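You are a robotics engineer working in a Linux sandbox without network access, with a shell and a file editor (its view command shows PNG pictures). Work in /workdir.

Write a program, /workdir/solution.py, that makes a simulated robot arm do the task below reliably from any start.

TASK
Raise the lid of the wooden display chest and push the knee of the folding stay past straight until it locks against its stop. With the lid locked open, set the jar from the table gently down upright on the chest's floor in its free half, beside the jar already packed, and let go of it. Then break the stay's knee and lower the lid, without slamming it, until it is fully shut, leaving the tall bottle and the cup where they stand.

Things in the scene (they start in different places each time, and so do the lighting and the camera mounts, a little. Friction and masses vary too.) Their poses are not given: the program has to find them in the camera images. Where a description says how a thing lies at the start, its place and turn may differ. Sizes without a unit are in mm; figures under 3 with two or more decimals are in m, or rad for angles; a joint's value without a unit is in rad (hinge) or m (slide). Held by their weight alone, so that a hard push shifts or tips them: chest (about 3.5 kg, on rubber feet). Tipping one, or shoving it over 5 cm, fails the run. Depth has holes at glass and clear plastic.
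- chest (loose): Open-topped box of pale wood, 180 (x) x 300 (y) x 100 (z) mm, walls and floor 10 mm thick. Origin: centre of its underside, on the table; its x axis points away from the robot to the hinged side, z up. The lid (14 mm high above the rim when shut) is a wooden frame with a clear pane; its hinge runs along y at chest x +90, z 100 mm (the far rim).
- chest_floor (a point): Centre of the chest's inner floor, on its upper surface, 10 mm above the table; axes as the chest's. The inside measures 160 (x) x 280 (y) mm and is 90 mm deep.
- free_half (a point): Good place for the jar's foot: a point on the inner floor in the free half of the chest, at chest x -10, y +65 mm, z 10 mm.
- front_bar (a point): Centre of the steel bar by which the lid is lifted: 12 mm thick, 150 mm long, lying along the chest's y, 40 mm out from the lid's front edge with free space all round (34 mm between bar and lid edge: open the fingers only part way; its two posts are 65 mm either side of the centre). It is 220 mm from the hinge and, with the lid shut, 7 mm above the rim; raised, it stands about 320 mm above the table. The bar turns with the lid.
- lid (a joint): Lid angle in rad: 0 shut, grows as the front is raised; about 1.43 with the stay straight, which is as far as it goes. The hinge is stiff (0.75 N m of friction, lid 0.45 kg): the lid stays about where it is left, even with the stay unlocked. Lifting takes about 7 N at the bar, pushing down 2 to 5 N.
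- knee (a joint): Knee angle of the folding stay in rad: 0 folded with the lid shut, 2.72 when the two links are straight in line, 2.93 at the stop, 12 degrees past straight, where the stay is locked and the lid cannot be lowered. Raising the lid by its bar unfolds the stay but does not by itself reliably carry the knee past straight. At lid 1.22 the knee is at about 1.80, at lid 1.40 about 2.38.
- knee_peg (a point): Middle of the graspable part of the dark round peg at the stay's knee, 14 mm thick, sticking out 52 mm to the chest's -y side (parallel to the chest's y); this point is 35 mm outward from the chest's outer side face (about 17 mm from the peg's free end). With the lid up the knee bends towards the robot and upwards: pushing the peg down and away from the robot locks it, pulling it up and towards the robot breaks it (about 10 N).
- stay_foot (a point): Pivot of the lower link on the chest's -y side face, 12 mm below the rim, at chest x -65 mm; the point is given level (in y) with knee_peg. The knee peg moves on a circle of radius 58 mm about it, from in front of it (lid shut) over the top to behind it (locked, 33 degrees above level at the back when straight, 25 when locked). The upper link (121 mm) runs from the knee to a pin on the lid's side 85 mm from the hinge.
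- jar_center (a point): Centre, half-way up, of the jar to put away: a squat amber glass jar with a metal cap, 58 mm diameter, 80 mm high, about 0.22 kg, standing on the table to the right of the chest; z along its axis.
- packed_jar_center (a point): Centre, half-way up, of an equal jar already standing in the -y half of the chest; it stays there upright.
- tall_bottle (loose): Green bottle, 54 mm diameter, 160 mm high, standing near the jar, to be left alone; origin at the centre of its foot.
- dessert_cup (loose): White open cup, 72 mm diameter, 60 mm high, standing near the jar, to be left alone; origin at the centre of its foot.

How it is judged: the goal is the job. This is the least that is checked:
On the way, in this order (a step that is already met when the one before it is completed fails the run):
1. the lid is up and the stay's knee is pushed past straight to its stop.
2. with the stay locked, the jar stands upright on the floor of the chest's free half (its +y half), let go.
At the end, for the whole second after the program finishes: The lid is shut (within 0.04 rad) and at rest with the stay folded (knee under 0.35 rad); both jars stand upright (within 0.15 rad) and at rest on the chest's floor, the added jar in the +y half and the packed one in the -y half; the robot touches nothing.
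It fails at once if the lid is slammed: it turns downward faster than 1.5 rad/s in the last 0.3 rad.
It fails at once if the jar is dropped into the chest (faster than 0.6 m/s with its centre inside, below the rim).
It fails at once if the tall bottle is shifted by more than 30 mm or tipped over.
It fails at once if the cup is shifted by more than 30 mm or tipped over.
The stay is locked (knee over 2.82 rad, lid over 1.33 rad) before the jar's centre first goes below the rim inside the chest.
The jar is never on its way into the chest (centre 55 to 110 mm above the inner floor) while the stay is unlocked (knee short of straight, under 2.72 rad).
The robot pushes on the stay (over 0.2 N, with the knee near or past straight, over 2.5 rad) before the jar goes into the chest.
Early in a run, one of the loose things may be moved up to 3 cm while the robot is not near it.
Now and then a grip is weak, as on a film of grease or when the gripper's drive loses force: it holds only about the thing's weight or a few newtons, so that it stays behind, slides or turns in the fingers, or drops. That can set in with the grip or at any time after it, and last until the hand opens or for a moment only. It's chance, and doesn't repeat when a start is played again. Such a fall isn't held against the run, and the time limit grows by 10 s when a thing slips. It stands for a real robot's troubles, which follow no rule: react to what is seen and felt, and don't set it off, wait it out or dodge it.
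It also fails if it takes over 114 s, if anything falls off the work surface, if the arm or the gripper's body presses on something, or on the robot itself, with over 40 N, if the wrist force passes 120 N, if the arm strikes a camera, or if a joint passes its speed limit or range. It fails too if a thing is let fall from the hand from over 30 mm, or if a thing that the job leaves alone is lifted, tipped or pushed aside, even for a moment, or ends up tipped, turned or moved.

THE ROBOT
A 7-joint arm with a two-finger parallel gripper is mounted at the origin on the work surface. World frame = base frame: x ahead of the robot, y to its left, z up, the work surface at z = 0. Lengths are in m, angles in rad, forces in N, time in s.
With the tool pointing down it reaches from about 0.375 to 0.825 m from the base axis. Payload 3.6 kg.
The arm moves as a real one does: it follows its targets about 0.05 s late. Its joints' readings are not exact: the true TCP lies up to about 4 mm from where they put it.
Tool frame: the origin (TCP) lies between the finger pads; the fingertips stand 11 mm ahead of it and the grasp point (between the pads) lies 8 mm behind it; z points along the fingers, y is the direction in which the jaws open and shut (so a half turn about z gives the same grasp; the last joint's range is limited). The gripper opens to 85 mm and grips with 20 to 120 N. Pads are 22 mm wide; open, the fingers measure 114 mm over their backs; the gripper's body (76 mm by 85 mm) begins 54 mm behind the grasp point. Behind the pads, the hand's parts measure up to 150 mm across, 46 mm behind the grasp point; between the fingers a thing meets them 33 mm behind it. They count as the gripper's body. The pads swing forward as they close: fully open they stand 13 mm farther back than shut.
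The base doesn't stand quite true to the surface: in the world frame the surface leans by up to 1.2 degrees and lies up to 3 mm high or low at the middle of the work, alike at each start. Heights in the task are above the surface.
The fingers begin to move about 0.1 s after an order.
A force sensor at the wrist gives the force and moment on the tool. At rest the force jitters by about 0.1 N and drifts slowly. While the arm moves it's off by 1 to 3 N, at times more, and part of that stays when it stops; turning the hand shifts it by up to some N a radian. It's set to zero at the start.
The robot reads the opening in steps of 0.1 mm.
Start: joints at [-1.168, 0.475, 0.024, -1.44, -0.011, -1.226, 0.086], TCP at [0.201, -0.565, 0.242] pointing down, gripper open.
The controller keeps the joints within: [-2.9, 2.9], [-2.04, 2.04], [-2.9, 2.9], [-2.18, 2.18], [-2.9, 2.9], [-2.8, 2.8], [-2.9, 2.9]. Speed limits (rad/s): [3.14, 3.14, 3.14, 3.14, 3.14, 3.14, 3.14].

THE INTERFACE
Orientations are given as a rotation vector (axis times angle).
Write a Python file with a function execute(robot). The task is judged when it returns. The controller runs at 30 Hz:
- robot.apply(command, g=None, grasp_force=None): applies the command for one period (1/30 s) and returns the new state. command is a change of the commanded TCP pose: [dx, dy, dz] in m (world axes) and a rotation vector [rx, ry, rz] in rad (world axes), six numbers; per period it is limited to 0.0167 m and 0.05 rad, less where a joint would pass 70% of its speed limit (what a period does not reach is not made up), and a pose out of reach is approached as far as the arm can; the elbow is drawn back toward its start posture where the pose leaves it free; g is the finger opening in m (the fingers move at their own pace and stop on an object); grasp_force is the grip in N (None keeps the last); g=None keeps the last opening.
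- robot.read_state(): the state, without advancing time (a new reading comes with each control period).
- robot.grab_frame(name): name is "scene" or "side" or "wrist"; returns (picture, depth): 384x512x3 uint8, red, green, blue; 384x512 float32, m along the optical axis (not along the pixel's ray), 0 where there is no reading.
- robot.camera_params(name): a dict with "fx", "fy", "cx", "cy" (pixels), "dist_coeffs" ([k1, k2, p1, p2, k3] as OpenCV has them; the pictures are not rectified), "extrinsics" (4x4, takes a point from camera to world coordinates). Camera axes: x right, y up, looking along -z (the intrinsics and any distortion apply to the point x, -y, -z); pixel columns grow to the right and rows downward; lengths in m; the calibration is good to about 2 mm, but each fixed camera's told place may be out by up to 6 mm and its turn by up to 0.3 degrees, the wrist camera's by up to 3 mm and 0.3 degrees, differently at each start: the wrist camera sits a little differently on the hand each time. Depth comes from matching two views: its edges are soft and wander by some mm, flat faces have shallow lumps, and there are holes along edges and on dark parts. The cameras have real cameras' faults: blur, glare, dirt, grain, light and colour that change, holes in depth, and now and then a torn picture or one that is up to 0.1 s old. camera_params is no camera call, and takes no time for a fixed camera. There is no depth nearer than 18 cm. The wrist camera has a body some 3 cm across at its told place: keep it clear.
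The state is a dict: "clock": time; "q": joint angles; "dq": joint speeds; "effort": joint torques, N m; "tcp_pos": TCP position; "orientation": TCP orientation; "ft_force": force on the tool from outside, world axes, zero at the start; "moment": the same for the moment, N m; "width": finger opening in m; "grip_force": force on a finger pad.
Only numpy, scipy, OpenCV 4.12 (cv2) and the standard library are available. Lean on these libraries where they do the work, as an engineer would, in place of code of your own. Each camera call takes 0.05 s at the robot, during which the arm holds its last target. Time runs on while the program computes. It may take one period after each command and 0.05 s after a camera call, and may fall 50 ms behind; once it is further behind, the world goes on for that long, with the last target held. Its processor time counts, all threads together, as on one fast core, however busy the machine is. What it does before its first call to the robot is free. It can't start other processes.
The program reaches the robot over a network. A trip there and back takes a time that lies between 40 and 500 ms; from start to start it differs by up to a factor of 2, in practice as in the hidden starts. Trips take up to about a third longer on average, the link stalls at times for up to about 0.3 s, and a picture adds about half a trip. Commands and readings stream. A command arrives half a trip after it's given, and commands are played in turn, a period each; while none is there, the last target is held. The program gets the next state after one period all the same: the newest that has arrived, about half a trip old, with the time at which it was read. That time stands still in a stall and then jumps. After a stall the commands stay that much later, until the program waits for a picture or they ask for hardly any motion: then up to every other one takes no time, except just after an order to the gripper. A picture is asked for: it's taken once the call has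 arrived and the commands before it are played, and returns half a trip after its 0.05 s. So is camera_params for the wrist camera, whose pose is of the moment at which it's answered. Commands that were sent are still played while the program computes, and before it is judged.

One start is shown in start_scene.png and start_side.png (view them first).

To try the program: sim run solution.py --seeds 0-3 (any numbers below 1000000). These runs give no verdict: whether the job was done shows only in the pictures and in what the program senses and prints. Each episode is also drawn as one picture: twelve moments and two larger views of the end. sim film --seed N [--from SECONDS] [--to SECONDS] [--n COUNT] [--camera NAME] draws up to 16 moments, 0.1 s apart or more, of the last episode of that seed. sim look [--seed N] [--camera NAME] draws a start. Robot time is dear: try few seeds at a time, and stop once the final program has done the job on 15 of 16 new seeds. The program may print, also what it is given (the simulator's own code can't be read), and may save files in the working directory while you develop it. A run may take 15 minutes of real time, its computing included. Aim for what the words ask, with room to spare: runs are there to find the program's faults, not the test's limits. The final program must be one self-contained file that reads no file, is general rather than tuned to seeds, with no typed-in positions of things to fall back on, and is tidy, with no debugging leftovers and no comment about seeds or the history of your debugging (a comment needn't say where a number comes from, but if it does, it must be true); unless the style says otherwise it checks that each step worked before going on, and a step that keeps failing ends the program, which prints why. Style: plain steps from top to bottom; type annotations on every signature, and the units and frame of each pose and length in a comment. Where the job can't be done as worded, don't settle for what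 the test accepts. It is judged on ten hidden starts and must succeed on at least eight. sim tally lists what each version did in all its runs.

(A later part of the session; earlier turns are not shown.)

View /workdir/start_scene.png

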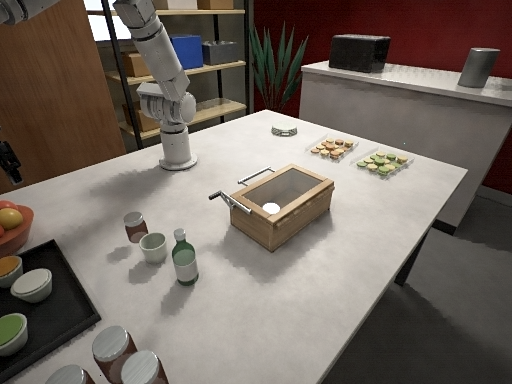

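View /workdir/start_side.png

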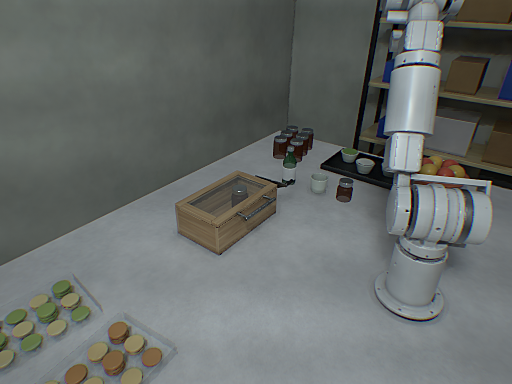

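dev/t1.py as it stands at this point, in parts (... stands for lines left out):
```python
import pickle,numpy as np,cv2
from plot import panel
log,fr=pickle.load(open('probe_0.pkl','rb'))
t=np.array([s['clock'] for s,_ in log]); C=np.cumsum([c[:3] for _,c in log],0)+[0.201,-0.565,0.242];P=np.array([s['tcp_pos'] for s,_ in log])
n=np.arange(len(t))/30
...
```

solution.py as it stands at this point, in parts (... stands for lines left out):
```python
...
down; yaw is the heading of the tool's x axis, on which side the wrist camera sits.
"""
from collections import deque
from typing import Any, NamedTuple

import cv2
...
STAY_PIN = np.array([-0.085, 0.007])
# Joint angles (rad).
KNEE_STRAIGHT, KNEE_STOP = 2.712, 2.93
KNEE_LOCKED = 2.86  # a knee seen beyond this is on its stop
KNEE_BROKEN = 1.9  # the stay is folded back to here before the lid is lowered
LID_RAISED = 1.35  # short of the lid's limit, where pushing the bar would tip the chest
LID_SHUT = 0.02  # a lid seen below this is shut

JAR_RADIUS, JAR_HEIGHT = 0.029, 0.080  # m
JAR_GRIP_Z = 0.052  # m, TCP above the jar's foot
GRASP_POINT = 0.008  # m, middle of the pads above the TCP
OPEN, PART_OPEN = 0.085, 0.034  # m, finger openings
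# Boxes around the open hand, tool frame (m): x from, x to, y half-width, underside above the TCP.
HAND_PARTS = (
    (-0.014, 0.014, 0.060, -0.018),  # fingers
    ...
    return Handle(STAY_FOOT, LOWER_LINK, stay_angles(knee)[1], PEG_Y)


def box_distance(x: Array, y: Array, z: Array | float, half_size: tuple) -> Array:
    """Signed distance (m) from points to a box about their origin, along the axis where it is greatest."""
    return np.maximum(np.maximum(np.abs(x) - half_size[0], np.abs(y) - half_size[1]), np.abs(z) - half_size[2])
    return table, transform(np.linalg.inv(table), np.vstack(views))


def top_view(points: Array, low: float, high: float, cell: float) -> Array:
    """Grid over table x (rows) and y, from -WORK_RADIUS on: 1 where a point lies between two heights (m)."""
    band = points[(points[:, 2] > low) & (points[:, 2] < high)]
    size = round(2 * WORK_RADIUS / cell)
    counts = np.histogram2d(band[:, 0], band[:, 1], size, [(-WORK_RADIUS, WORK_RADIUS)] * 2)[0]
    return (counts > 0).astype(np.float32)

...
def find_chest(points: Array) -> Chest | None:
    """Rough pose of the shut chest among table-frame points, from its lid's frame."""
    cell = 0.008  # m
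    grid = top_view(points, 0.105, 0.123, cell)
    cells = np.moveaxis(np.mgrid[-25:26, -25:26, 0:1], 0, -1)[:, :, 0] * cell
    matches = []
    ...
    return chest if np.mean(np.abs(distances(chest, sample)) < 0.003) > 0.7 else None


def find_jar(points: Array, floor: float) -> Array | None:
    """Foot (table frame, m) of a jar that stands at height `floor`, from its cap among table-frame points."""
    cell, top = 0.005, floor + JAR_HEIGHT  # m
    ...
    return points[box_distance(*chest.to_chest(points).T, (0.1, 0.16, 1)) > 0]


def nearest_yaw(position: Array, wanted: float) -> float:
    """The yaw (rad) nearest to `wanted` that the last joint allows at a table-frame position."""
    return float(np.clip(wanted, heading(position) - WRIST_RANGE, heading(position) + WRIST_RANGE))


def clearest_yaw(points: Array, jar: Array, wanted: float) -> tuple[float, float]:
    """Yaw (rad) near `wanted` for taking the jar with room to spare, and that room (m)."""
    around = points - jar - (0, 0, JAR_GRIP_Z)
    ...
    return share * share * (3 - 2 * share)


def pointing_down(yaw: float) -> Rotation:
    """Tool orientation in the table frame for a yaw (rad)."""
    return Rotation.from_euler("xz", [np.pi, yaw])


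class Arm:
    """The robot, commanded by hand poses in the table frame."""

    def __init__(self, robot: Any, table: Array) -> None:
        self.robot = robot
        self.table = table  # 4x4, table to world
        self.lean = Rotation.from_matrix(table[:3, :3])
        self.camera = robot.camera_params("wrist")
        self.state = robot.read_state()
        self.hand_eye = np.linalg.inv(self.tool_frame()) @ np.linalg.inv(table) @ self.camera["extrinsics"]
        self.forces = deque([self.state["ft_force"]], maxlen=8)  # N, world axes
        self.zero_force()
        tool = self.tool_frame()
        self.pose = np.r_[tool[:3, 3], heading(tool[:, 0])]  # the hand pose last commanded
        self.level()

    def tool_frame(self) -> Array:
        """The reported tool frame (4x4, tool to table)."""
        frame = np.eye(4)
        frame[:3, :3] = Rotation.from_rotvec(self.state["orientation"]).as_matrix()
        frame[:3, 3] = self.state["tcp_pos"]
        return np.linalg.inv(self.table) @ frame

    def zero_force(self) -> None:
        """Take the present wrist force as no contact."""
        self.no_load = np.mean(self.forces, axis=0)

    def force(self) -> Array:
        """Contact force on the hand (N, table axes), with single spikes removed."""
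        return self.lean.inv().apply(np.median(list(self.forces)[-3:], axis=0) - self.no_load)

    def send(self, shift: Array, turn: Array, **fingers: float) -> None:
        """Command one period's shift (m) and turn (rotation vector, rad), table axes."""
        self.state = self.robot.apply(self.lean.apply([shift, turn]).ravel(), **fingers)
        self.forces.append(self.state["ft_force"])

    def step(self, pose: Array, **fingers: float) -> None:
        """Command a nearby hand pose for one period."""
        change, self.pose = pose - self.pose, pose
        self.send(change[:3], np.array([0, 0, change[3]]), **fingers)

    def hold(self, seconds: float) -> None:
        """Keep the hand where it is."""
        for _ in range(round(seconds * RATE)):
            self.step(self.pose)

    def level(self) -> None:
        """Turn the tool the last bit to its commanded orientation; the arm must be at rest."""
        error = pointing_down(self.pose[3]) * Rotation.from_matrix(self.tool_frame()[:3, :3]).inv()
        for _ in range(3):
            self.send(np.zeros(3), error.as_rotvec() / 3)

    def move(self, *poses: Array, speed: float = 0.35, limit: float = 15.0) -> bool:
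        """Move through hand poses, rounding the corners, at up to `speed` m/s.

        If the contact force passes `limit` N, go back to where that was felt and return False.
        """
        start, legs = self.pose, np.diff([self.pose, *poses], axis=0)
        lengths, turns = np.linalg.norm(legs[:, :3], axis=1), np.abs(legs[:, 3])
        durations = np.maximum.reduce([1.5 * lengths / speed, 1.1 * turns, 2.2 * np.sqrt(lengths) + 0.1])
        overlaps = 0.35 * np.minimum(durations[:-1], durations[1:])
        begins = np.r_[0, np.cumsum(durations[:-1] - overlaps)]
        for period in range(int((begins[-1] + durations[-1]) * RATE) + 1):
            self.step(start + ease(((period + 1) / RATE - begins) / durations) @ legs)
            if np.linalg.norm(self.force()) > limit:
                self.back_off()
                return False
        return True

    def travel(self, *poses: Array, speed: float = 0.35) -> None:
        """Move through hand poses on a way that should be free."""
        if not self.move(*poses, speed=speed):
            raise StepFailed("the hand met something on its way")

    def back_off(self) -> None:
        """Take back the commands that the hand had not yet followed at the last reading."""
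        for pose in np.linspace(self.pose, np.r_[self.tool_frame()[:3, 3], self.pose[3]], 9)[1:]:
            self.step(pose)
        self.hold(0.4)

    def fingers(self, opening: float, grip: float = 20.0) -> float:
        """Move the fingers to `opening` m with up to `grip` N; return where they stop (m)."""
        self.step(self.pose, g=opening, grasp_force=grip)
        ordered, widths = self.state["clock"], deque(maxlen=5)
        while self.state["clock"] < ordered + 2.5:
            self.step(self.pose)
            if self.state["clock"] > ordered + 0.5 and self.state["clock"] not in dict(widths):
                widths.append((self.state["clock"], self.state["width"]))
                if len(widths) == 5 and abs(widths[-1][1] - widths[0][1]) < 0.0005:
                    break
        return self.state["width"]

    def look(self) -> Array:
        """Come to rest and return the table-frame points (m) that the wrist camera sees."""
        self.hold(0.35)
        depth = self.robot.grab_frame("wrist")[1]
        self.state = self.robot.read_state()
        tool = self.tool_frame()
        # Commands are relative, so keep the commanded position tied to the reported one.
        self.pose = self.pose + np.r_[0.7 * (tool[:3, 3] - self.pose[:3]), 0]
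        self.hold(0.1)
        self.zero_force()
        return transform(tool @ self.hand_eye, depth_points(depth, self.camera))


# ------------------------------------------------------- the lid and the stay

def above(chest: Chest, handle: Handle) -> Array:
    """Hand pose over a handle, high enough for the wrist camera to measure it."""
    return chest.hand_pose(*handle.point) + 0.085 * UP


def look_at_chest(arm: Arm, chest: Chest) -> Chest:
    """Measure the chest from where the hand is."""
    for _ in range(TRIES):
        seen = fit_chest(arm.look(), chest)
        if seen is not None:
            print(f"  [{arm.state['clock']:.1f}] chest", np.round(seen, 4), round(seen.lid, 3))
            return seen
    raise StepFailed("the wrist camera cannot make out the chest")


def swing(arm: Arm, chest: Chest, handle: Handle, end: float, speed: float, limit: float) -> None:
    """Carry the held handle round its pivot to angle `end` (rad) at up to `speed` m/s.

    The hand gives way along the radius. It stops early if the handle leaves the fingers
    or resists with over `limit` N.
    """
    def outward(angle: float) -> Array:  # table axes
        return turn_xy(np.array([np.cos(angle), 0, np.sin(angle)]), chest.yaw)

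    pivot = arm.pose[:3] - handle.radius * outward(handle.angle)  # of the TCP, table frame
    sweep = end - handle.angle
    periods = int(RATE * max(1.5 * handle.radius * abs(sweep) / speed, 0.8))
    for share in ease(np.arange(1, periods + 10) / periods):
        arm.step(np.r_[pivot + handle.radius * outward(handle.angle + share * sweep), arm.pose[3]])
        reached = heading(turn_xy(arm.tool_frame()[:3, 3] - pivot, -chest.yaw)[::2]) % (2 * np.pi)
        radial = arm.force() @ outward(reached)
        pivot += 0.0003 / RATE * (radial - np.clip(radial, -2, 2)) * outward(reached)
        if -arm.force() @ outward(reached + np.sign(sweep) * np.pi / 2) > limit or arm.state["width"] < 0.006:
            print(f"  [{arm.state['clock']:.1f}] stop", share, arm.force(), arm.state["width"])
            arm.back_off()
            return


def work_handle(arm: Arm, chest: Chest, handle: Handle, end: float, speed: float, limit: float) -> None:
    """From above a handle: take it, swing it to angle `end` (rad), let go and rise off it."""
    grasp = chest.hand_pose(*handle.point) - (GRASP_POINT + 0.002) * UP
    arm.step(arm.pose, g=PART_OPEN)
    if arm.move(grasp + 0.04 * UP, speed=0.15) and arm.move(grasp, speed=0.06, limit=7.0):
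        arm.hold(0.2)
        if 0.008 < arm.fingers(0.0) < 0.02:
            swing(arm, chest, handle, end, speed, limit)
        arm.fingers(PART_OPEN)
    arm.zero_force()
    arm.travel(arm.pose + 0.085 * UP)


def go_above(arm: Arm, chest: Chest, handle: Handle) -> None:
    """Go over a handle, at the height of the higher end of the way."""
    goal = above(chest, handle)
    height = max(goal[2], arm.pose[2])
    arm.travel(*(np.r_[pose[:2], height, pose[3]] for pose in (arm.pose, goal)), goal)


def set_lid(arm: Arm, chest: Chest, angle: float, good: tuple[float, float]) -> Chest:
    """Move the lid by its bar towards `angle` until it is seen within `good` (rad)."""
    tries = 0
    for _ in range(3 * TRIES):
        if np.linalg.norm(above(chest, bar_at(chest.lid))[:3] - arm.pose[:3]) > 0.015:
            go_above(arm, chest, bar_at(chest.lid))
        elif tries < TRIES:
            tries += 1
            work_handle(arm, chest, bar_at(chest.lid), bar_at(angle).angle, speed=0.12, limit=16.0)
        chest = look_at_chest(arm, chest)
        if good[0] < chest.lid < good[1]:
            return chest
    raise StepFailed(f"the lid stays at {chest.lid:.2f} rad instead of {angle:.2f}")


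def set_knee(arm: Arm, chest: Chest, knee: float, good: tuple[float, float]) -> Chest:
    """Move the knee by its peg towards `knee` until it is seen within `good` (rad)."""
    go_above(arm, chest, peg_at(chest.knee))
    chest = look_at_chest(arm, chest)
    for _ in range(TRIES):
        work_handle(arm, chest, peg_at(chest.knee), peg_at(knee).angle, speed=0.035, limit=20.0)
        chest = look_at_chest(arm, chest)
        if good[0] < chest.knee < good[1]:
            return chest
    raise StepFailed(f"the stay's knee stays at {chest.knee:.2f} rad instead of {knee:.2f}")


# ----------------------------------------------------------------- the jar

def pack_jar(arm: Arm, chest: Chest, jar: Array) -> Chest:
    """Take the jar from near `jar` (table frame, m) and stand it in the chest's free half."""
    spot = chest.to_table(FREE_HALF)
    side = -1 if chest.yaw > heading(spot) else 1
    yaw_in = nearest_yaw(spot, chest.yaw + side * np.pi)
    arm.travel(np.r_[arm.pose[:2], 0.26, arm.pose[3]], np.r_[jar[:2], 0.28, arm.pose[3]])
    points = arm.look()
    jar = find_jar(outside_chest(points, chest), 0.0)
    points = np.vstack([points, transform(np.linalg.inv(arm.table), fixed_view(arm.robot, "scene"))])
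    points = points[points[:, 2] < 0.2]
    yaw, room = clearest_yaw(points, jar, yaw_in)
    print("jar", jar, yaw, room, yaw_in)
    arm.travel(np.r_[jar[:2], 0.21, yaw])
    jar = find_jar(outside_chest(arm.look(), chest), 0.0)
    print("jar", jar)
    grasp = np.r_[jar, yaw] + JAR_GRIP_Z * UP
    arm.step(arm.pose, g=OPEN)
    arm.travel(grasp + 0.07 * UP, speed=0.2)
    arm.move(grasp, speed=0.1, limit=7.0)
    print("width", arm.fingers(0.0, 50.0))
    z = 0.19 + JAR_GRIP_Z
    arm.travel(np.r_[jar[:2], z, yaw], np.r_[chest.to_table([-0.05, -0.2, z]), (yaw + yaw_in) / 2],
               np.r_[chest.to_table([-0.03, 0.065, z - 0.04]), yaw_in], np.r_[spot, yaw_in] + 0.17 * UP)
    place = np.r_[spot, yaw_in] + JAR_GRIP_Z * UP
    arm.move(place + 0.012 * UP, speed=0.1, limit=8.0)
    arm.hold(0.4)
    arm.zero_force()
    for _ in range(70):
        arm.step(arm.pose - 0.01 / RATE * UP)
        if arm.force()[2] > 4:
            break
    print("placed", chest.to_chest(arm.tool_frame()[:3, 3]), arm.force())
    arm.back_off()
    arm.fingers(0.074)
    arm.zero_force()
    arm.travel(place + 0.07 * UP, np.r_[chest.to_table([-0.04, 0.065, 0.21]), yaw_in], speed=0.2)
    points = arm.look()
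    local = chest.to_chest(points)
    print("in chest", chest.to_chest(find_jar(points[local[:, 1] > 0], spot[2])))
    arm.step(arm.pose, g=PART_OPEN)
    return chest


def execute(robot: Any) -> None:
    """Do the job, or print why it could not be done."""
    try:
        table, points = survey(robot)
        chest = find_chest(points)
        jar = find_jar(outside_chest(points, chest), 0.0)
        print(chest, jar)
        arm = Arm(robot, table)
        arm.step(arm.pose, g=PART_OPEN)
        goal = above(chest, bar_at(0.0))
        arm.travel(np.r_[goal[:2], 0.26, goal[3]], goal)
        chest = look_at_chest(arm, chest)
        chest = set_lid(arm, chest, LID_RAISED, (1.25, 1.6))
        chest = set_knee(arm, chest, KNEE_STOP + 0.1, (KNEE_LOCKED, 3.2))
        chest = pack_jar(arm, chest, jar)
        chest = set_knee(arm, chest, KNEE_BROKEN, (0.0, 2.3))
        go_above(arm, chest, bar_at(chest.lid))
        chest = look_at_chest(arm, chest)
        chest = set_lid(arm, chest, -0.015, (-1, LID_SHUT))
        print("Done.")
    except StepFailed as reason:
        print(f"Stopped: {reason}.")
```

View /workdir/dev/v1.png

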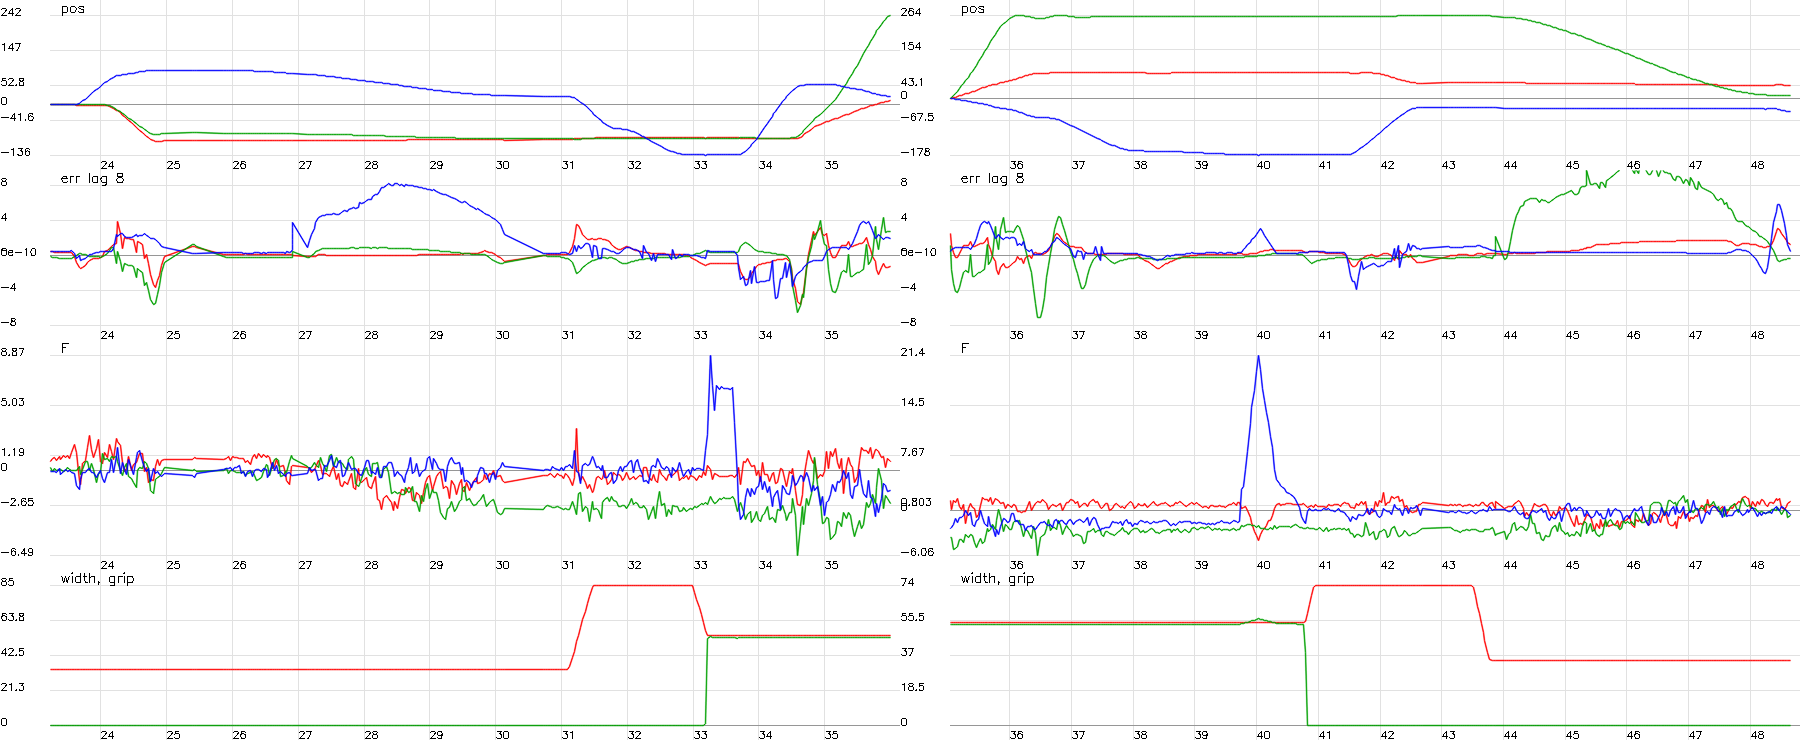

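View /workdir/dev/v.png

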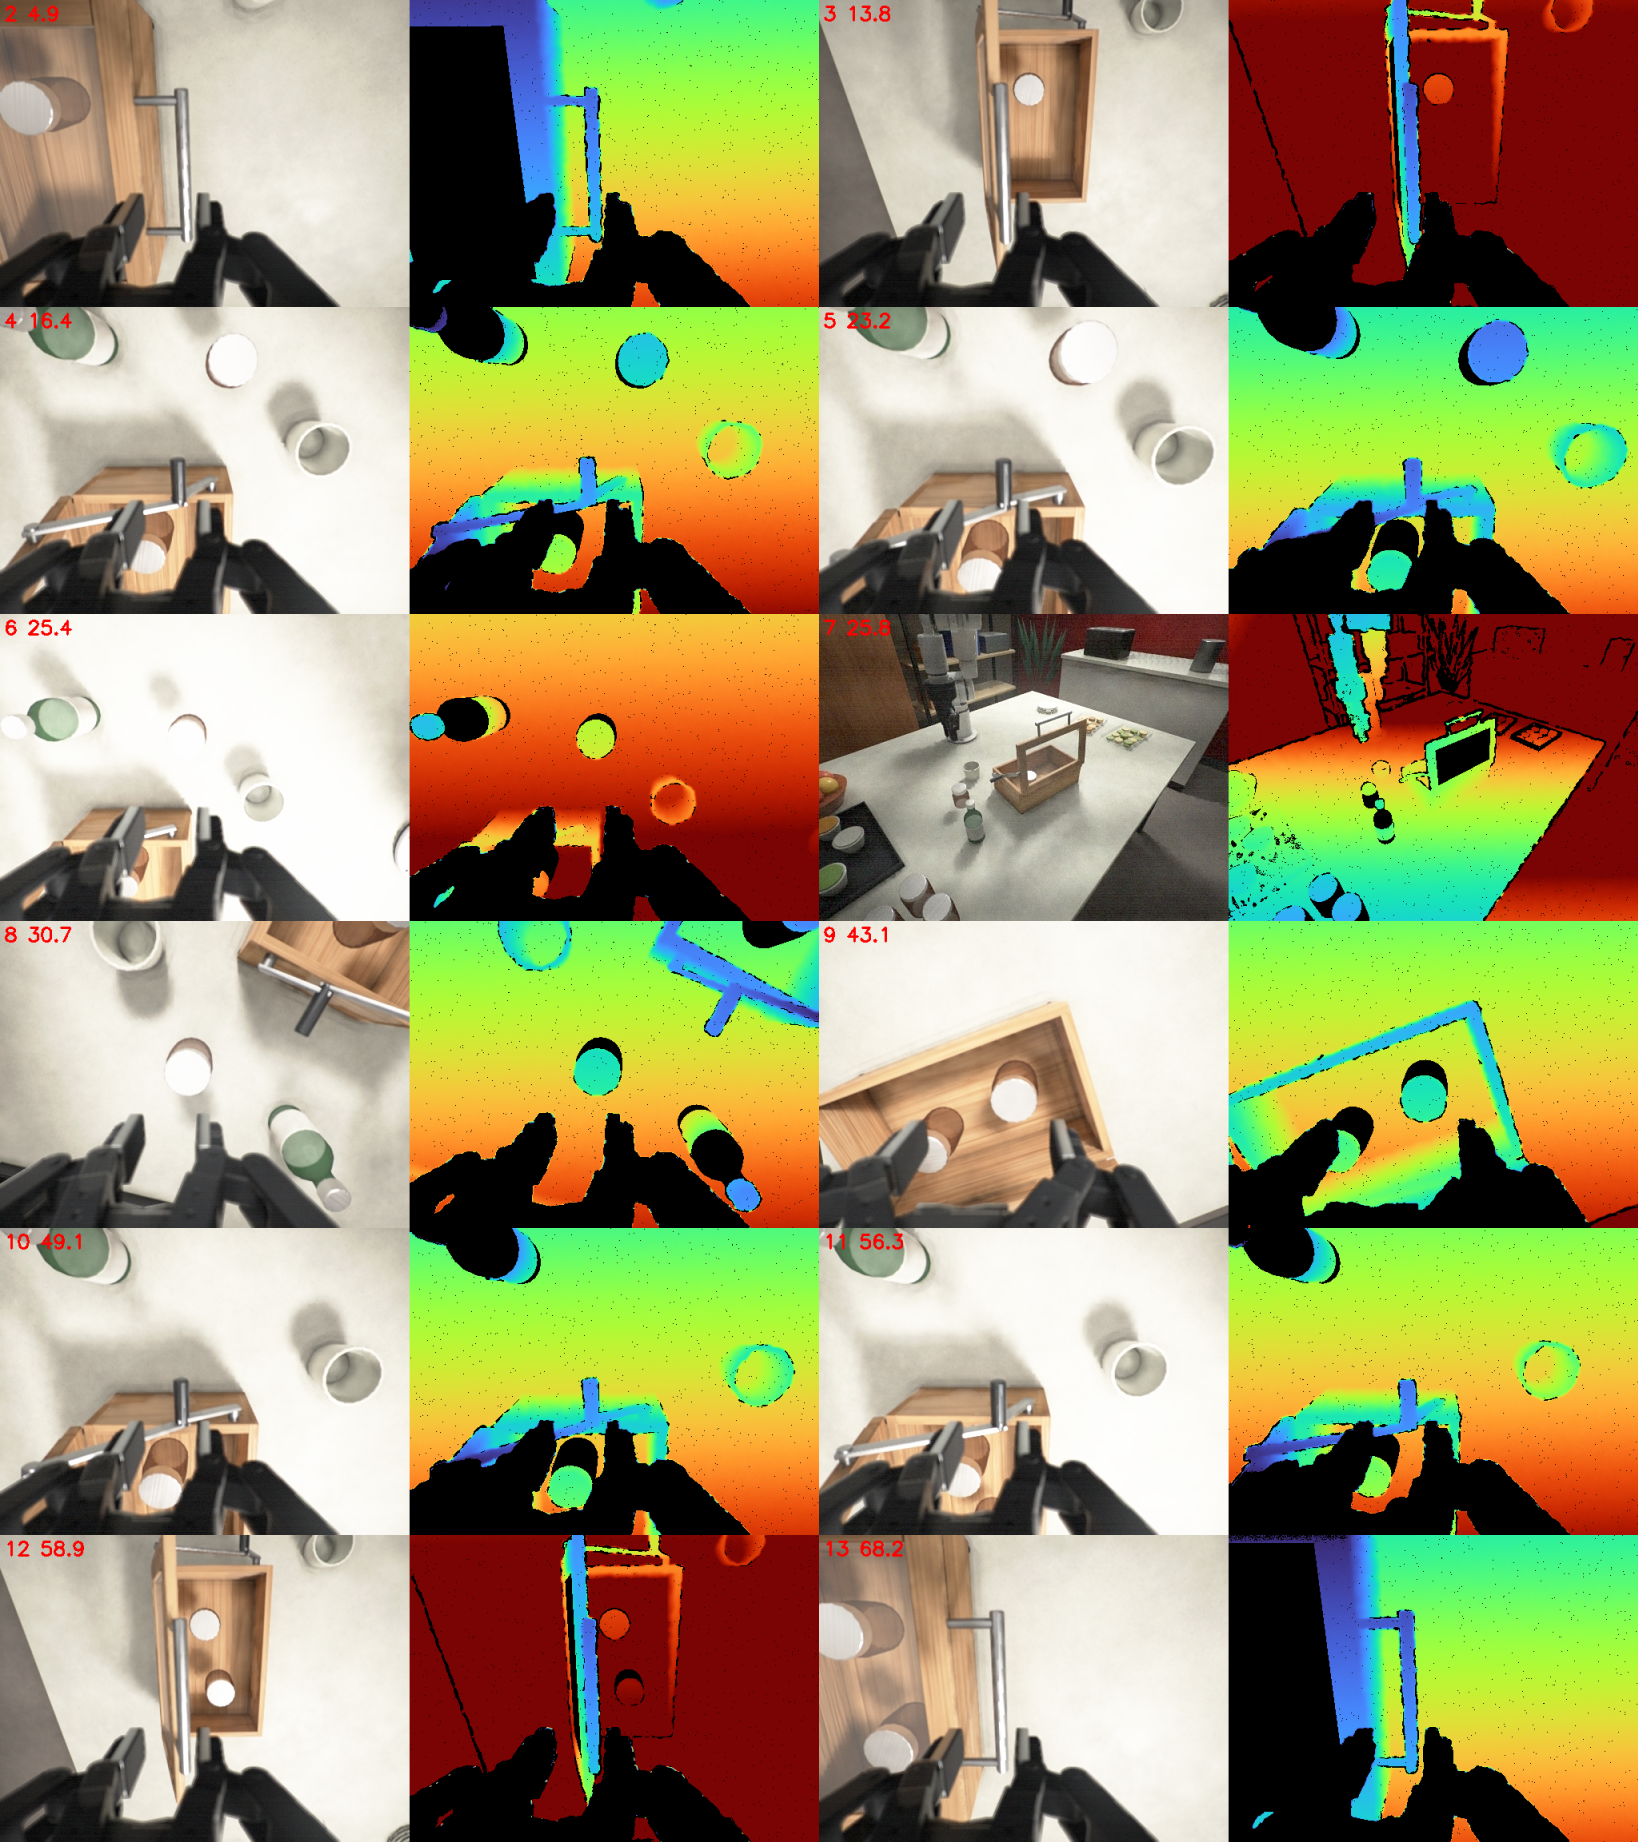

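```bash
cd /workdir && python3 - <<'E'
s=open('solution.py').read()
s=s.replace("from typing import Any, NamedTuple","from typing import Any, Callable, Iterable, NamedTuple")
s=s.replace('''OPEN, PART_OPEN = 0.085, 0.034  # m, finger openings
''','''OPEN, JAR_RELEASE, PART_OPEN = 0.085, 0.074, 0.034  # m, finger openings
JAR_HELD, ROD_HELD = 0.045, 0.007  # m, a smaller opening means that the thing has left the fingers
HOVER = 0.085  # m, TCP above a handle, from where the wrist camera has depth on it
VIEW_Z = 0.26  # m, TCP above the table when looking for the jar and travelling over the bottle
''')
a=s.index('def find_jar'); b=s.index('def nearest_yaw')
s=s[:a]+'''def find_jar(points: Array, chest: Chest) -> Array | None:
    """Foot (table frame, m) of the jar to be packed, if its cap shows that it stands upright.

    It is looked for among table-frame points, on the table and in the chest's free half.
    """
    points = points[np.abs(points[:, 2] - JAR_HEIGHT) < 0.025]
    local = chest.to_chest(points)
    inside = box_distance(*local.T, (0.09, 0.15, 1)) < 0
    keep = (np.abs(chest_distance(local, chest.knee)) > 0.006) & ~(inside & (local[:, 1] < -0.025))
    points, floors = points[keep], FREE_HALF[2] * inside[keep]
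    heights = points[:, 2] - floors

    cell = 0.005  # m
    radius = length(*np.mgrid[-9:10, -9:10]) * cell
    disc, surround = radius < JAR_RADIUS - 0.003, (radius > JAR_RADIUS + 0.006) & (radius < 0.045)
    pattern = disc / disc.sum() - surround / surround.sum()
    at_cap_height = np.abs(heights - JAR_HEIGHT) < 0.008
    score, centre = best_match(top_view(points[at_cap_height], cell), pattern, cell)
    if score < 0.35:
        return None
    cap = points[at_cap_height & (length(*(points[:, :2] - centre).T) < JAR_RADIUS + 0.008)]
    top = np.percentile(cap[:, 2], 50, method="nearest")
    flat = cap[np.abs(cap[:, 2] - top) < 0.003, :2]
    return np.r_[cv2.minEnclosingCircle((1000 * flat).astype(np.float32))[0], 0] / 1000 + (0, 0, top - JAR_HEIGHT)


'''+s[b:]
s=s.replace('''def top_view(points: Array, low: float, high: float, cell: float) -> Array:
    """Grid over table x (rows) and y, from -WORK_RADIUS on: 1 where a point lies between two heights (m)."""
    band = points[(points[:, 2] > low) & (points[:, 2] < high)]
''','''def top_view(points: Array, cell: float) -> Array:
    """Grid of `cell` m over table x (rows) and y, from -WORK_RADIUS on: 1 where a point lies."""
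''').replace("np.histogram2d(band[:, 0], band[:, 1],","np.histogram2d(points[:, 0], points[:, 1],")
s=s.replace("grid = top_view(points, 0.105, 0.123, cell)","grid = top_view(points[np.abs(points[:, 2] - 0.114) < 0.009], cell)")
a=s.index('class Arm:')
s=s[:a]+'''class Arm:
    """The robot, commanded by hand poses in the table frame."""

    def __init__(self, robot: Any, table: Array) -> None:
        self.robot = robot
        self.from_world = np.linalg.inv(table)  # 4x4, world to table
        self.lean = Rotation.from_matrix(table[:3, :3])  # table axes to world axes
        self.camera = robot.camera_params("wrist")
        self.state = robot.read_state()
        tool = self.tool_frame()
        self.hand_eye = np.linalg.inv(tool) @ self.from_world @ self.camera["extrinsics"]  # camera to tool
        self.pose = np.r_[tool[:3, 3], heading(tool[:, 0])]  # the hand pose last commanded
        self.forces = deque([self.state["ft_force"]], maxlen=8)  # N, world axes
        self.no_load = self.forces[0]
        self.held = 0.0  # m, the opening under which a motion stops because the load is lost
        self.realign()

    def tool_frame(self) -> Array:
        """The reported tool frame (4x4, tool to table)."""
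        frame = np.eye(4)
        frame[:3, :3] = Rotation.from_rotvec(self.state["orientation"]).as_matrix()
        frame[:3, 3] = self.state["tcp_pos"]
        return self.from_world @ frame

    def position(self) -> Array:
        """The reported TCP (table frame, m)."""
        return transform(self.from_world, self.state["tcp_pos"])

    def zero_force(self) -> None:
        """Take the present wrist force as no contact."""
        self.no_load = np.mean(self.forces, axis=0)

    def force(self) -> Array:
        """Contact force on the hand (N, table axes), with single spikes removed."""
        return self.lean.inv().apply(np.median(list(self.forces)[-3:], axis=0) - self.no_load)

    def lost_load(self) -> bool:
        """Whether the fingers have closed past the thing that they gripped."""
        return self.state["width"] < self.held

    def send(self, shift: Array, turn: Array, **fingers: float) -> None:
        """Command one period's shift (m) and turn (rotation vector, rad), table axes."""
        self.state = self.robot.apply(self.lean.apply([shift, turn]).ravel(), **fingers)
        self.forces.append(self.state["ft_force"])

    def step(self, pose: Array, **fingers: float) -> None:
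        """Command a nearby hand pose for one period."""
        change, self.pose = pose - self.pose, pose
        self.send(change[:3], np.array([0, 0, change[3]]), **fingers)

    def hold(self, seconds: float) -> None:
        """Keep the hand where it is."""
        for _ in range(round(seconds * RATE)):
            self.step(self.pose)

    def realign(self) -> None:
        """At rest, take out most of the drift between the relative commands and the reported pose."""
        tool, share = self.tool_frame(), 0.7
        self.pose = self.pose + share * np.r_[tool[:3, 3] - self.pose[:3], 0]
        error = pointing_down(self.pose[3]) * Rotation.from_matrix(tool[:3, :3]).inv()
        for _ in range(3):
            self.send(np.zeros(3), share * error.as_rotvec() / 3)

    def follow(self, poses: Iterable[Array], limit: float) -> bool:
        """Command a hand pose a period; stop and return False on over `limit` N or a lost load."""
        for pose in poses:
            self.step(pose)
            if np.linalg.norm(self.force()) > limit or self.lost_load():
                return False
        return True

    def move(self, *poses: Array, speed: float = 0.35, limit: float = 15.0) -> bool:
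        """Follow a way through hand poses, with rounded corners, at up to `speed` m/s."""
        legs = np.diff([self.pose, *poses], axis=0)
        lengths, turns = np.linalg.norm(legs[:, :3], axis=1), np.abs(legs[:, 3])
        durations = np.maximum.reduce([1.5 * lengths / speed, 1.05 * turns, 2.2 * np.sqrt(lengths) + 0.1])
        overlaps = 0.35 * np.minimum(durations[:-1], durations[1:])
        begins = np.r_[0, np.cumsum(durations[:-1] - overlaps)]
        times = np.arange(1, (begins[-1] + durations[-1]) * RATE + 1)[:, None] / RATE
        return self.follow(self.pose + ease((times - begins) / durations) @ legs, limit)

    def travel(self, *poses: Array, speed: float = 0.35) -> None:
        """Move the empty hand on a way that should be free."""
        if not self.move(*poses, speed=speed, limit=25.0):
            self.back_off()
            raise StepFailed("the hand met something on its way")

    def lower(self, distance: float, speed: float, limit: float) -> bool:
        """Follow a way `distance` m straight down at a steady `speed` m/s."""
        return self.follow(np.linspace(self.pose, self.pose - distance * UP, int(RATE * distance / speed)), limit)

    def arrive(self, limit: float) -> bool:
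        """Wait for the readings to catch up with the commands; False if they show over `limit` N."""
        for _ in range(RATE):
            if not self.follow([self.pose], limit):
                return False
            if np.linalg.norm(self.position() - self.pose[:3]) < 0.003:
                break
        return self.follow([self.pose] * 4, limit)

    def reach_down(self, grasp: Array, entry: float) -> bool:
        """Go down to a grasp pose; False if the fingers land on something.

        The readings come late, so the hand waits `entry` m above the pose, where the fingertips
        have only just passed the thing's top and cannot press hard on it.
        """
        free = (self.move(grasp + (entry + 0.025) * UP, grasp + entry * UP, speed=0.18, limit=8.0)
                and self.arrive(8.0) and self.move(grasp, speed=0.05, limit=8.0) and self.arrive(8.0))
        if not free:
            self.back_off()
        return free

    def back_off(self) -> None:
        """Take back the commands that the hand had not yet followed at the last reading."""
        for pose in np.linspace(self.pose, np.r_[self.position(), self.pose[3]], 9)[1:]:
            self.step(pose)
        self.hold(0.4)

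    def fingers(self, opening: float) -> None:
        """Move the fingers to `opening` m and wait until they are there or have stopped."""
        self.held = 0.0
        self.step(self.pose, g=opening, grasp_force=GRIP)
        ordered, before = self.state["clock"], self.state["width"]
        widths = deque([before], maxlen=4)
        while self.state["clock"] < ordered + 1.5:
            clock = self.state["clock"]
            self.step(self.pose)
            if self.state["clock"] > clock:
                widths.append(self.state["width"])
            if np.ptp(widths) < 0.0005 and (abs(widths[-1] - before) > 0.003 or abs(before - opening) < 0.003):
                return

    def grip(self, held: float) -> bool:
        """Close the fingers; True if they stop on a thing thicker than `held` m."""
        self.fingers(0.0)
        self.held = held
        return not self.lost_load()

    def look(self) -> Array:
        """Come to rest and return the table-frame points (m) that the wrist camera sees."""
        self.hold(0.35)
        depth = self.robot.grab_frame("wrist")[1]
        self.state = self.robot.read_state()
        points = transform(self.tool_frame() @ self.hand_eye, depth_points(depth, self.camera))
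        self.realign()
        self.zero_force()
        return points


# ------------------------------------------------------- the lid and the stay

def look_at_chest(arm: Arm, chest: Chest) -> Chest:
    """Measure the chest from where the hand is."""
    for _ in range(TRIES):
        seen = fit_chest(arm.look(), chest)
        if seen is not None:
            return seen
    raise StepFailed("the wrist camera cannot make out the chest")


def hover_over(arm: Arm, chest: Chest, handle_of: Callable[[Chest], Handle]) -> Chest:
    """Bring the hand over the bar or the peg, and measure the chest from there."""
    for _ in range(TRIES):
        goal = chest.hand_pose(*handle_of(chest).point) + HOVER * UP
        height = max(goal[2], arm.pose[2])
        arm.step(arm.pose, g=PART_OPEN)
        arm.travel(at_height(arm.pose, height), at_height(goal, height), goal)
        chest = look_at_chest(arm, chest)
        if np.linalg.norm(chest.to_table(handle_of(chest).point) + (0, 0, HOVER) - goal[:3]) < 0.02:
            return chest
    raise StepFailed("the chest is seen in a different place each time")


def swing(arm: Arm, chest: Chest, handle: Handle, stroke: Stroke) -> None:
    """Carry the gripped handle round its pivot, giving way along the radius.

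    Ends early if the handle leaves the fingers or resists too much.
    """
    def outward(angle: float) -> Array:
        """Unit vector (table axes) from the pivot to the handle at an angle (rad)."""
        return turn_xy(np.array([np.cos(angle), 0, np.sin(angle)]), chest.yaw)

    sweep = stroke.end - handle.angle if stroke.sense * (stroke.end - handle.angle) > 0 else 0.0
    periods = int(RATE * max(1.5 * handle.radius * abs(sweep) / stroke.speed, 0.4))
    way = handle.angle + sweep * ease(np.arange(1, periods + 9) / periods)
    feeling = way[-1] + stroke.sense * np.arange(0, stroke.feel, FEEL_SPEED / RATE) / handle.radius
    limits = np.r_[np.full(len(way), stroke.limit), np.full(len(feeling), stroke.stop)]

    pivot = arm.pose[:3] - handle.radius * outward(handle.angle)  # of the TCP, table frame
    for angle, limit in zip(np.r_[way, feeling], limits):
        arm.step(np.r_[pivot + handle.radius * outward(angle), arm.pose[3]])
        reached = heading(turn_xy(arm.position() - pivot, -chest.yaw)[::2])
        force = arm.force()
        radial = force @ outward(reached)
        pivot += GIVE / RATE * (radial - np.clip(radial, -2.0, 2.0)) * outward(reached)
        if -force @ outward(reached + stroke.sense * np.pi / 2) > limit or arm.lost_load():
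            return


def make_stroke(arm: Arm, chest: Chest, stroke: Stroke) -> Chest:
    """Take a handle, swing it and let go, until the chest is seen in the wanted state."""
    for _ in range(TRIES):
        chest = hover_over(arm, chest, stroke.handle_of)
        handle = stroke.handle_of(chest)
        grasp = chest.hand_pose(*handle.point) - ROD_GRIP_DEPTH * UP
        if arm.reach_down(grasp, entry=0.023) and arm.grip(ROD_HELD):
            swing(arm, chest, handle, stroke)
        arm.fingers(PART_OPEN)
        arm.travel(arm.pose + (HOVER + ROD_GRIP_DEPTH) * UP)
        chest = look_at_chest(arm, chest)
        report(arm, f"{stroke.name}: lid at {chest.lid:.3f} rad, knee at {chest.knee:.2f} rad")
        if stroke.done(chest):
            return chest
    raise StepFailed(f"could not {stroke.name} in {TRIES} tries")


# ----------------------------------------------------------------- the jar

def over_chest(chest: Chest, position: Array) -> bool:
    """Whether a table-frame position (m) is over the chest's footprint."""
    return bool(box_distance(*chest.to_chest(position[:3]), (0.09, 0.15, 1)) < 0)


def way_round_lid(chest: Chest, start: Array, goal: Array) -> list[Array]:
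    """Hand poses from `start` to `goal`, at the goal's height, that stay in front of the raised lid."""
    sides = [chest.to_chest(pose[:3])[1] > -0.17 for pose in (start, goal)]
    corner = np.r_[chest.to_table([-0.06, -0.2, 0])[:2], goal[2], (start[3] + goal[3]) / 2]
    return [corner, goal] if sides[0] != sides[1] else [goal]


def viewpoint(chest: Chest, position: Array, yaw: float) -> Array:
    """Hand pose for looking down on a table-frame position (m), clear of the raised lid."""
    x, y, _ = chest.to_chest(position[:3])
    if abs(y) < 0.17:
        x = min(x, -0.045)
    return np.r_[chest.to_table([x, y, 0])[:2], VIEW_Z, yaw]


def packing_yaw(chest: Chest) -> float:
    """Yaw (rad) in the chest: camera away from the lid and jaws lengthwise, as far as the wrist turns."""
    bearing = heading(chest.to_table(FREE_HALF))
    wanted = chest.yaw + np.copysign(np.pi, bearing - chest.yaw)
    return float(np.clip(wanted, bearing - WRIST_RANGE, bearing + WRIST_RANGE))


def take_jar(arm: Arm, chest: Chest, jar: Array, around: Array) -> bool:
    """Measure the jar near `jar` from above and grip it, clear of the points `around` (table frame, m)."""
    yaw = clearest_yaw(around, jar, packing_yaw(chest))[0]
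    for _ in range(TRIES):
        arm.travel(*way_round_lid(chest, arm.pose, viewpoint(chest, jar, yaw)))
        points = arm.look()
        expected, jar = jar, find_jar(points, chest)
        if jar is None:
            raise StepFailed("the jar is not seen standing upright")
        yaw, room = clearest_yaw(np.vstack([around, points]), jar, yaw)
        if np.linalg.norm(jar - expected) < 0.04:
            break
    if room < 0.0:
        raise StepFailed("there is no room for the hand around the jar")
    report(arm, f"take the jar at x {jar[0]:.3f}, y {jar[1]:.3f} m, with {1000 * room:.0f} mm to spare")
    arm.step(arm.pose, g=JAR_RELEASE if over_chest(chest, jar) else OPEN)
    arm.travel(np.r_[arm.pose[:3], yaw], np.r_[jar[:2], 0.19, yaw])
    return arm.reach_down(np.r_[jar, yaw] + JAR_GRIP_Z * UP, entry=0.022) and arm.grip(JAR_HELD)


def set_jar_in_chest(arm: Arm, chest: Chest, around: Array) -> None:
    """Carry the gripped jar over the points `around` (table frame, m) and stand it on the chest's floor.

    Ends early if the jar leaves the fingers or meets something.
    """
    place = np.r_[chest.to_table(FREE_HALF), packing_yaw(chest)] + JAR_GRIP_Z * UP
    way = [arm.pose, *way_round_lid(chest, arm.pose, place)]
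    near_way = np.min([line_distance(around[:, 0], around[:, 1], start, goal[:2])
                       for start, goal in ((way[i][:2], way[i + 1]) for i in range(len(way) - 1))], axis=0) < 0.07
    tallest = np.sort(np.r_[around[near_way & (around[:, 2] < 0.175), 2], np.full(4, 0.12)])[-4]
    height = tallest + 0.03 + JAR_GRIP_Z
    if not arm.move(*(at_height(pose, height) for pose in way), place + 0.08 * UP, speed=0.3):
        return
    arm.zero_force()
    if arm.lower(0.073, speed=0.035, limit=7.0) and arm.arrive(7.0):
        arm.zero_force()
        arm.lower(0.016, speed=FEEL_SPEED, limit=3.5)


def pack_jar(arm: Arm, chest: Chest, jar: Array) -> None:
    """Put the jar, last seen at `jar` (table frame, m), in the chest until it is seen standing there."""
    for tries in range(TRIES + 1):
        arm.travel(at_height(arm.pose, max(arm.pose[2], 0.14)), viewpoint(chest, arm.pose, arm.pose[3]), speed=0.25)
        points = arm.look()
        seen = find_jar(points, chest)
        if seen is not None and over_chest(chest, seen) and chest.to_chest(seen)[1] > JAR_RADIUS:
            report(arm, "the jar stands in the chest at x {:.3f}, y {:.3f} m".format(*chest.to_chest(seen)))
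            return
        if tries == TRIES:
            raise StepFailed(f"could not pack the jar in {TRIES} tries")
        around = np.vstack([points, transform(arm.from_world, fixed_view(arm.robot, "scene"))])
        around = around[(around[:, 2] > 0.03) & (around[:, 2] < VIEW_Z - 0.03)]
        jar = next(place for place in (seen, find_jar(around, chest), jar) if place is not None)
        if take_jar(arm, chest, jar, around):
            set_jar_in_chest(arm, chest, around)
            if arm.lost_load():
                report(arm, "the jar slipped out of the fingers")
        arm.fingers(JAR_RELEASE if over_chest(chest, arm.pose) else OPEN)


# ----------------------------------------------------------------- the job

def report(arm: Arm, text: str) -> None:
    """Print a line of progress."""
    print(f"{arm.state['clock']:5.1f} s  {text}")


def do_job(robot: Any) -> None:
    """The steps of the job; each one checks its result and raises StepFailed if it keeps failing."""
    # 1. Find the table, the chest and the jar with the fixed cameras.
    for _ in range(TRIES):
        table, points = survey(robot)
        chest = find_chest(points)
        if chest is not None:
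            break
    else:
        raise StepFailed("the fixed cameras do not show the chest")
    jar = find_jar(points, chest)
    if jar is None:  # hidden behind its neighbours: the wrist camera will look to the chest's right
        jar = chest.to_table([0, -0.35, 0])
    arm = Arm(robot, table)

    # 2. Raise the lid and lock the stay.
    chest = make_stroke(arm, chest, RAISE_LID)
    chest = make_stroke(arm, chest, LOCK_STAY)

    # 3. Stand the jar in the free half.
    pack_jar(arm, chest, jar)

    # 4. Break the stay and shut the lid.
    chest = make_stroke(arm, chest, BREAK_STAY)
    make_stroke(arm, chest, SHUT_LID)


def execute(robot: Any) -> None:
    """Do the job, or print why it could not be done."""
    try:
        do_job(robot)
        print("Done: the jar is packed and the lid is shut.")
    except StepFailed as reason:
        print(f"Stopped: {reason}.")
'''
s=s.replace('''def box_distance(''','''class Stroke(NamedTuple):
    """One swing of the bar or the peg."""

    name: str
    handle_of: Callable[[Chest], Handle]
    sense: int  # 1 if the handle's angle grows, -1 if it falls
    end: float  # rad, the handle's angle to swing to
    speed: float  # m/s, at most
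    limit: float  # N, resistance at which the swing is broken off
    done: Callable[[Chest], bool]
    feel: float = 0.0  # m, how far beyond `end` to feel for a stop
    stop: float = 0.0  # N, resistance that shows the stop


# Raising ends short of the lid's limit, where pushing on the bar would tip the chest.
RAISE_LID = Stroke("raise the lid", lambda chest: bar_at(chest.lid), -1, bar_at(1.36).angle, 0.12, 20.0,
                   done=lambda chest: chest.lid > 1.25)
LOCK_STAY = Stroke("lock the stay", lambda chest: peg_at(chest.knee), -1, peg_at(KNEE_STOP).angle, 0.03, 25.0,
                   done=lambda chest: chest.knee > KNEE_STOP - 0.07, feel=0.016, stop=16.0)
BREAK_STAY = Stroke("break the stay", lambda chest: peg_at(chest.knee), 1, peg_at(1.9).angle, 0.035, 22.0,
                    done=lambda chest: chest.knee < 2.25)
SHUT_LID = Stroke("shut the lid", lambda chest: bar_at(chest.lid), 1, bar_at(0.035).angle, 0.12, 16.0,
                  done=lambda chest: chest.lid < 0.02, feel=0.025, stop=9.0)


def box_distance(''',1)
a=s.index('KNEE_LOCKED ='); b=s.index('JAR_RADIUS, JAR_HEIGHT')
s=s[:a]+'\n'+s[b:]
s=s.replace("GRASP_POINT = 0.008  # m, middle of the pads above the TCP\n","""ROD_GRIP_DEPTH = 0.010  # m, TCP below the axis of the bar or the peg
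GRIP = 25.0  # N
FEEL_SPEED = 0.007  # m/s, when feeling for a stop
GIVE = 0.0004  # m/s per N, how fast the hand gives way to a force across a swing
""")
a=s.index('def nearest_yaw'); b=s.index('def clearest_yaw')
s=s[:a]+s[b:]
s=s.replace('''def pointing_down''','''def at_height(pose: Array, z: float) -> Array:
    """A hand pose raised or lowered to `z` m above the table."""
    return np.r_[pose[:2], z, pose[3]]


def pointing_down''')
open('solution.py','w').write(s)
E
cat > dev/t5.py <<'E'
import sys,pickle,glob,time,numpy as np
sys.path.insert(0,'/workdir'); import solution as S
np.set_printoptions(precision=4,suppress=True)
class Fake:
    def __init__(s,fr): s.f={f[0]:f for f in fr[::-1]}
    def camera_params(s,n): return s.f[n][3]
    def grab_frame(s,n): return s.f[n][1:3]
bm=S.best_match; sc=[]
def b(*a):
    r=bm(*a); sc.append(r[0]); return r
S.best_match=b
for f in sorted(glob.glob('lay_*.pkl'))+['probe_0.pkl']:
    fr=pickle.load(open(f,'rb'))[1]
    T,P=S.survey(Fake(fr)); sc.clear(); c=S.find_chest(P); cs=max(sc); j=S.find_jar(P,c); s1=sc[-1]
    j2=S.find_jar(P[np.hypot(*(P[:,:2]-j[:2]).T)>0.05],c); s2=sc[-1]
    Q=S.transform(np.linalg.inv(T),S.fixed_view(Fake(fr),'scene')); j3=S.find_jar(Q,c)
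    print(round(cs,2),j,round(s1,2),j2,round(s2,2),j3,round(sc[-1],2),c.to_chest(j))
E
cd dev; OPENBLAS_NUM_THREADS=1 python3 t5.py
```

```text
0.98 [ 0.4802 -0.2683 -0.0008] 0.81 None 0.17 [ 0.4818 -0.2673 -0.0026] 0.69 [-0.1419 -0.2776 -0.0008]
0.98 [ 0.4913 -0.3907 -0.0014] 0.87 None 0.21 [ 0.4911 -0.3964 -0.0013] 0.84 [-0.0715 -0.4561 -0.0014]
1.0 [ 0.5066 -0.2511 -0.0025] 0.83 None 0.13 [ 0.5091 -0.2562 -0.0009] 0.78 [-0.0756 -0.5176 -0.0025]
0.99 [ 0.575  -0.2964 -0.0019] 0.96 None 0.13 [ 0.575  -0.3005  0.0002] 0.87 [ 0.0406 -0.334  -0.0019]
0.99 [ 0.5286 -0.2956 -0.    ] 0.59 None 0.16 [ 0.5346 -0.3072  0.0018] 0.49 [-0.0134 -0.3607 -0.    ]
0.98 [ 0.5771 -0.3832 -0.0001] 0.89 None 0.15 [ 0.5763 -0.389  -0.0048] 0.79 [ 0.025  -0.4786 -0.0001]
1.0 [ 0.451  -0.147  -0.0014] 0.9 None 0.15 [ 0.4501 -0.1499 -0.0021] 0.74 [-0.1254 -0.3137 -0.0014]
0.99 [ 0.3627 -0.2773 -0.002 ] 0.83 None 0.22 [ 0.3681 -0.2789 -0.0047] 0.69 [-0.279  -0.4034 -0.002 ]
0.98 [ 0.5441 -0.3325 -0.0016] 0.81 None 0.18 [ 0.5442 -0.3325  0.0048] 0.83 [-0.0754 -0.4311 -0.0016]
0.99 [ 0.4061 -0.2821 -0.0015] 0.81 None 0.18 [ 0.4114 -0.2872  0.0015] 0.71 [-0.1217 -0.4083 -0.0015]
0.99 [ 0.5674 -0.2001 -0.0012] 0.8 None 0.17 [ 0.5711 -0.2059 -0.005 ] 0.66 [ 0.0448 -0.2931 -0.0012]
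0.97 [ 0.3953 -0.3156 -0.0029] 0.84 None 0.13 [ 0.3945 -0.3231 -0.0033] 0.72 [-0.1133 -0.3525 -0.0029]
1.0 [ 0.5773 -0.258  -0.0017] 0.81 None 0.18 [ 0.5795 -0.26   -0.0006] 0.78 [-0.0238 -0.2995 -0.0017]
0.98 [ 0.3371 -0.328  -0.0017] 0.7 None 0.22 [ 0.333  -0.3321 -0.0011] 0.51 [-0.2315 -0.4752 -0.0017]
0.99 [ 0.432  -0.2713 -0.0017] 0.88 None 0.16 [ 0.167  -0.6192 -0.0023] 0.59 [-0.0963 -0.2728 -0.0017]
```

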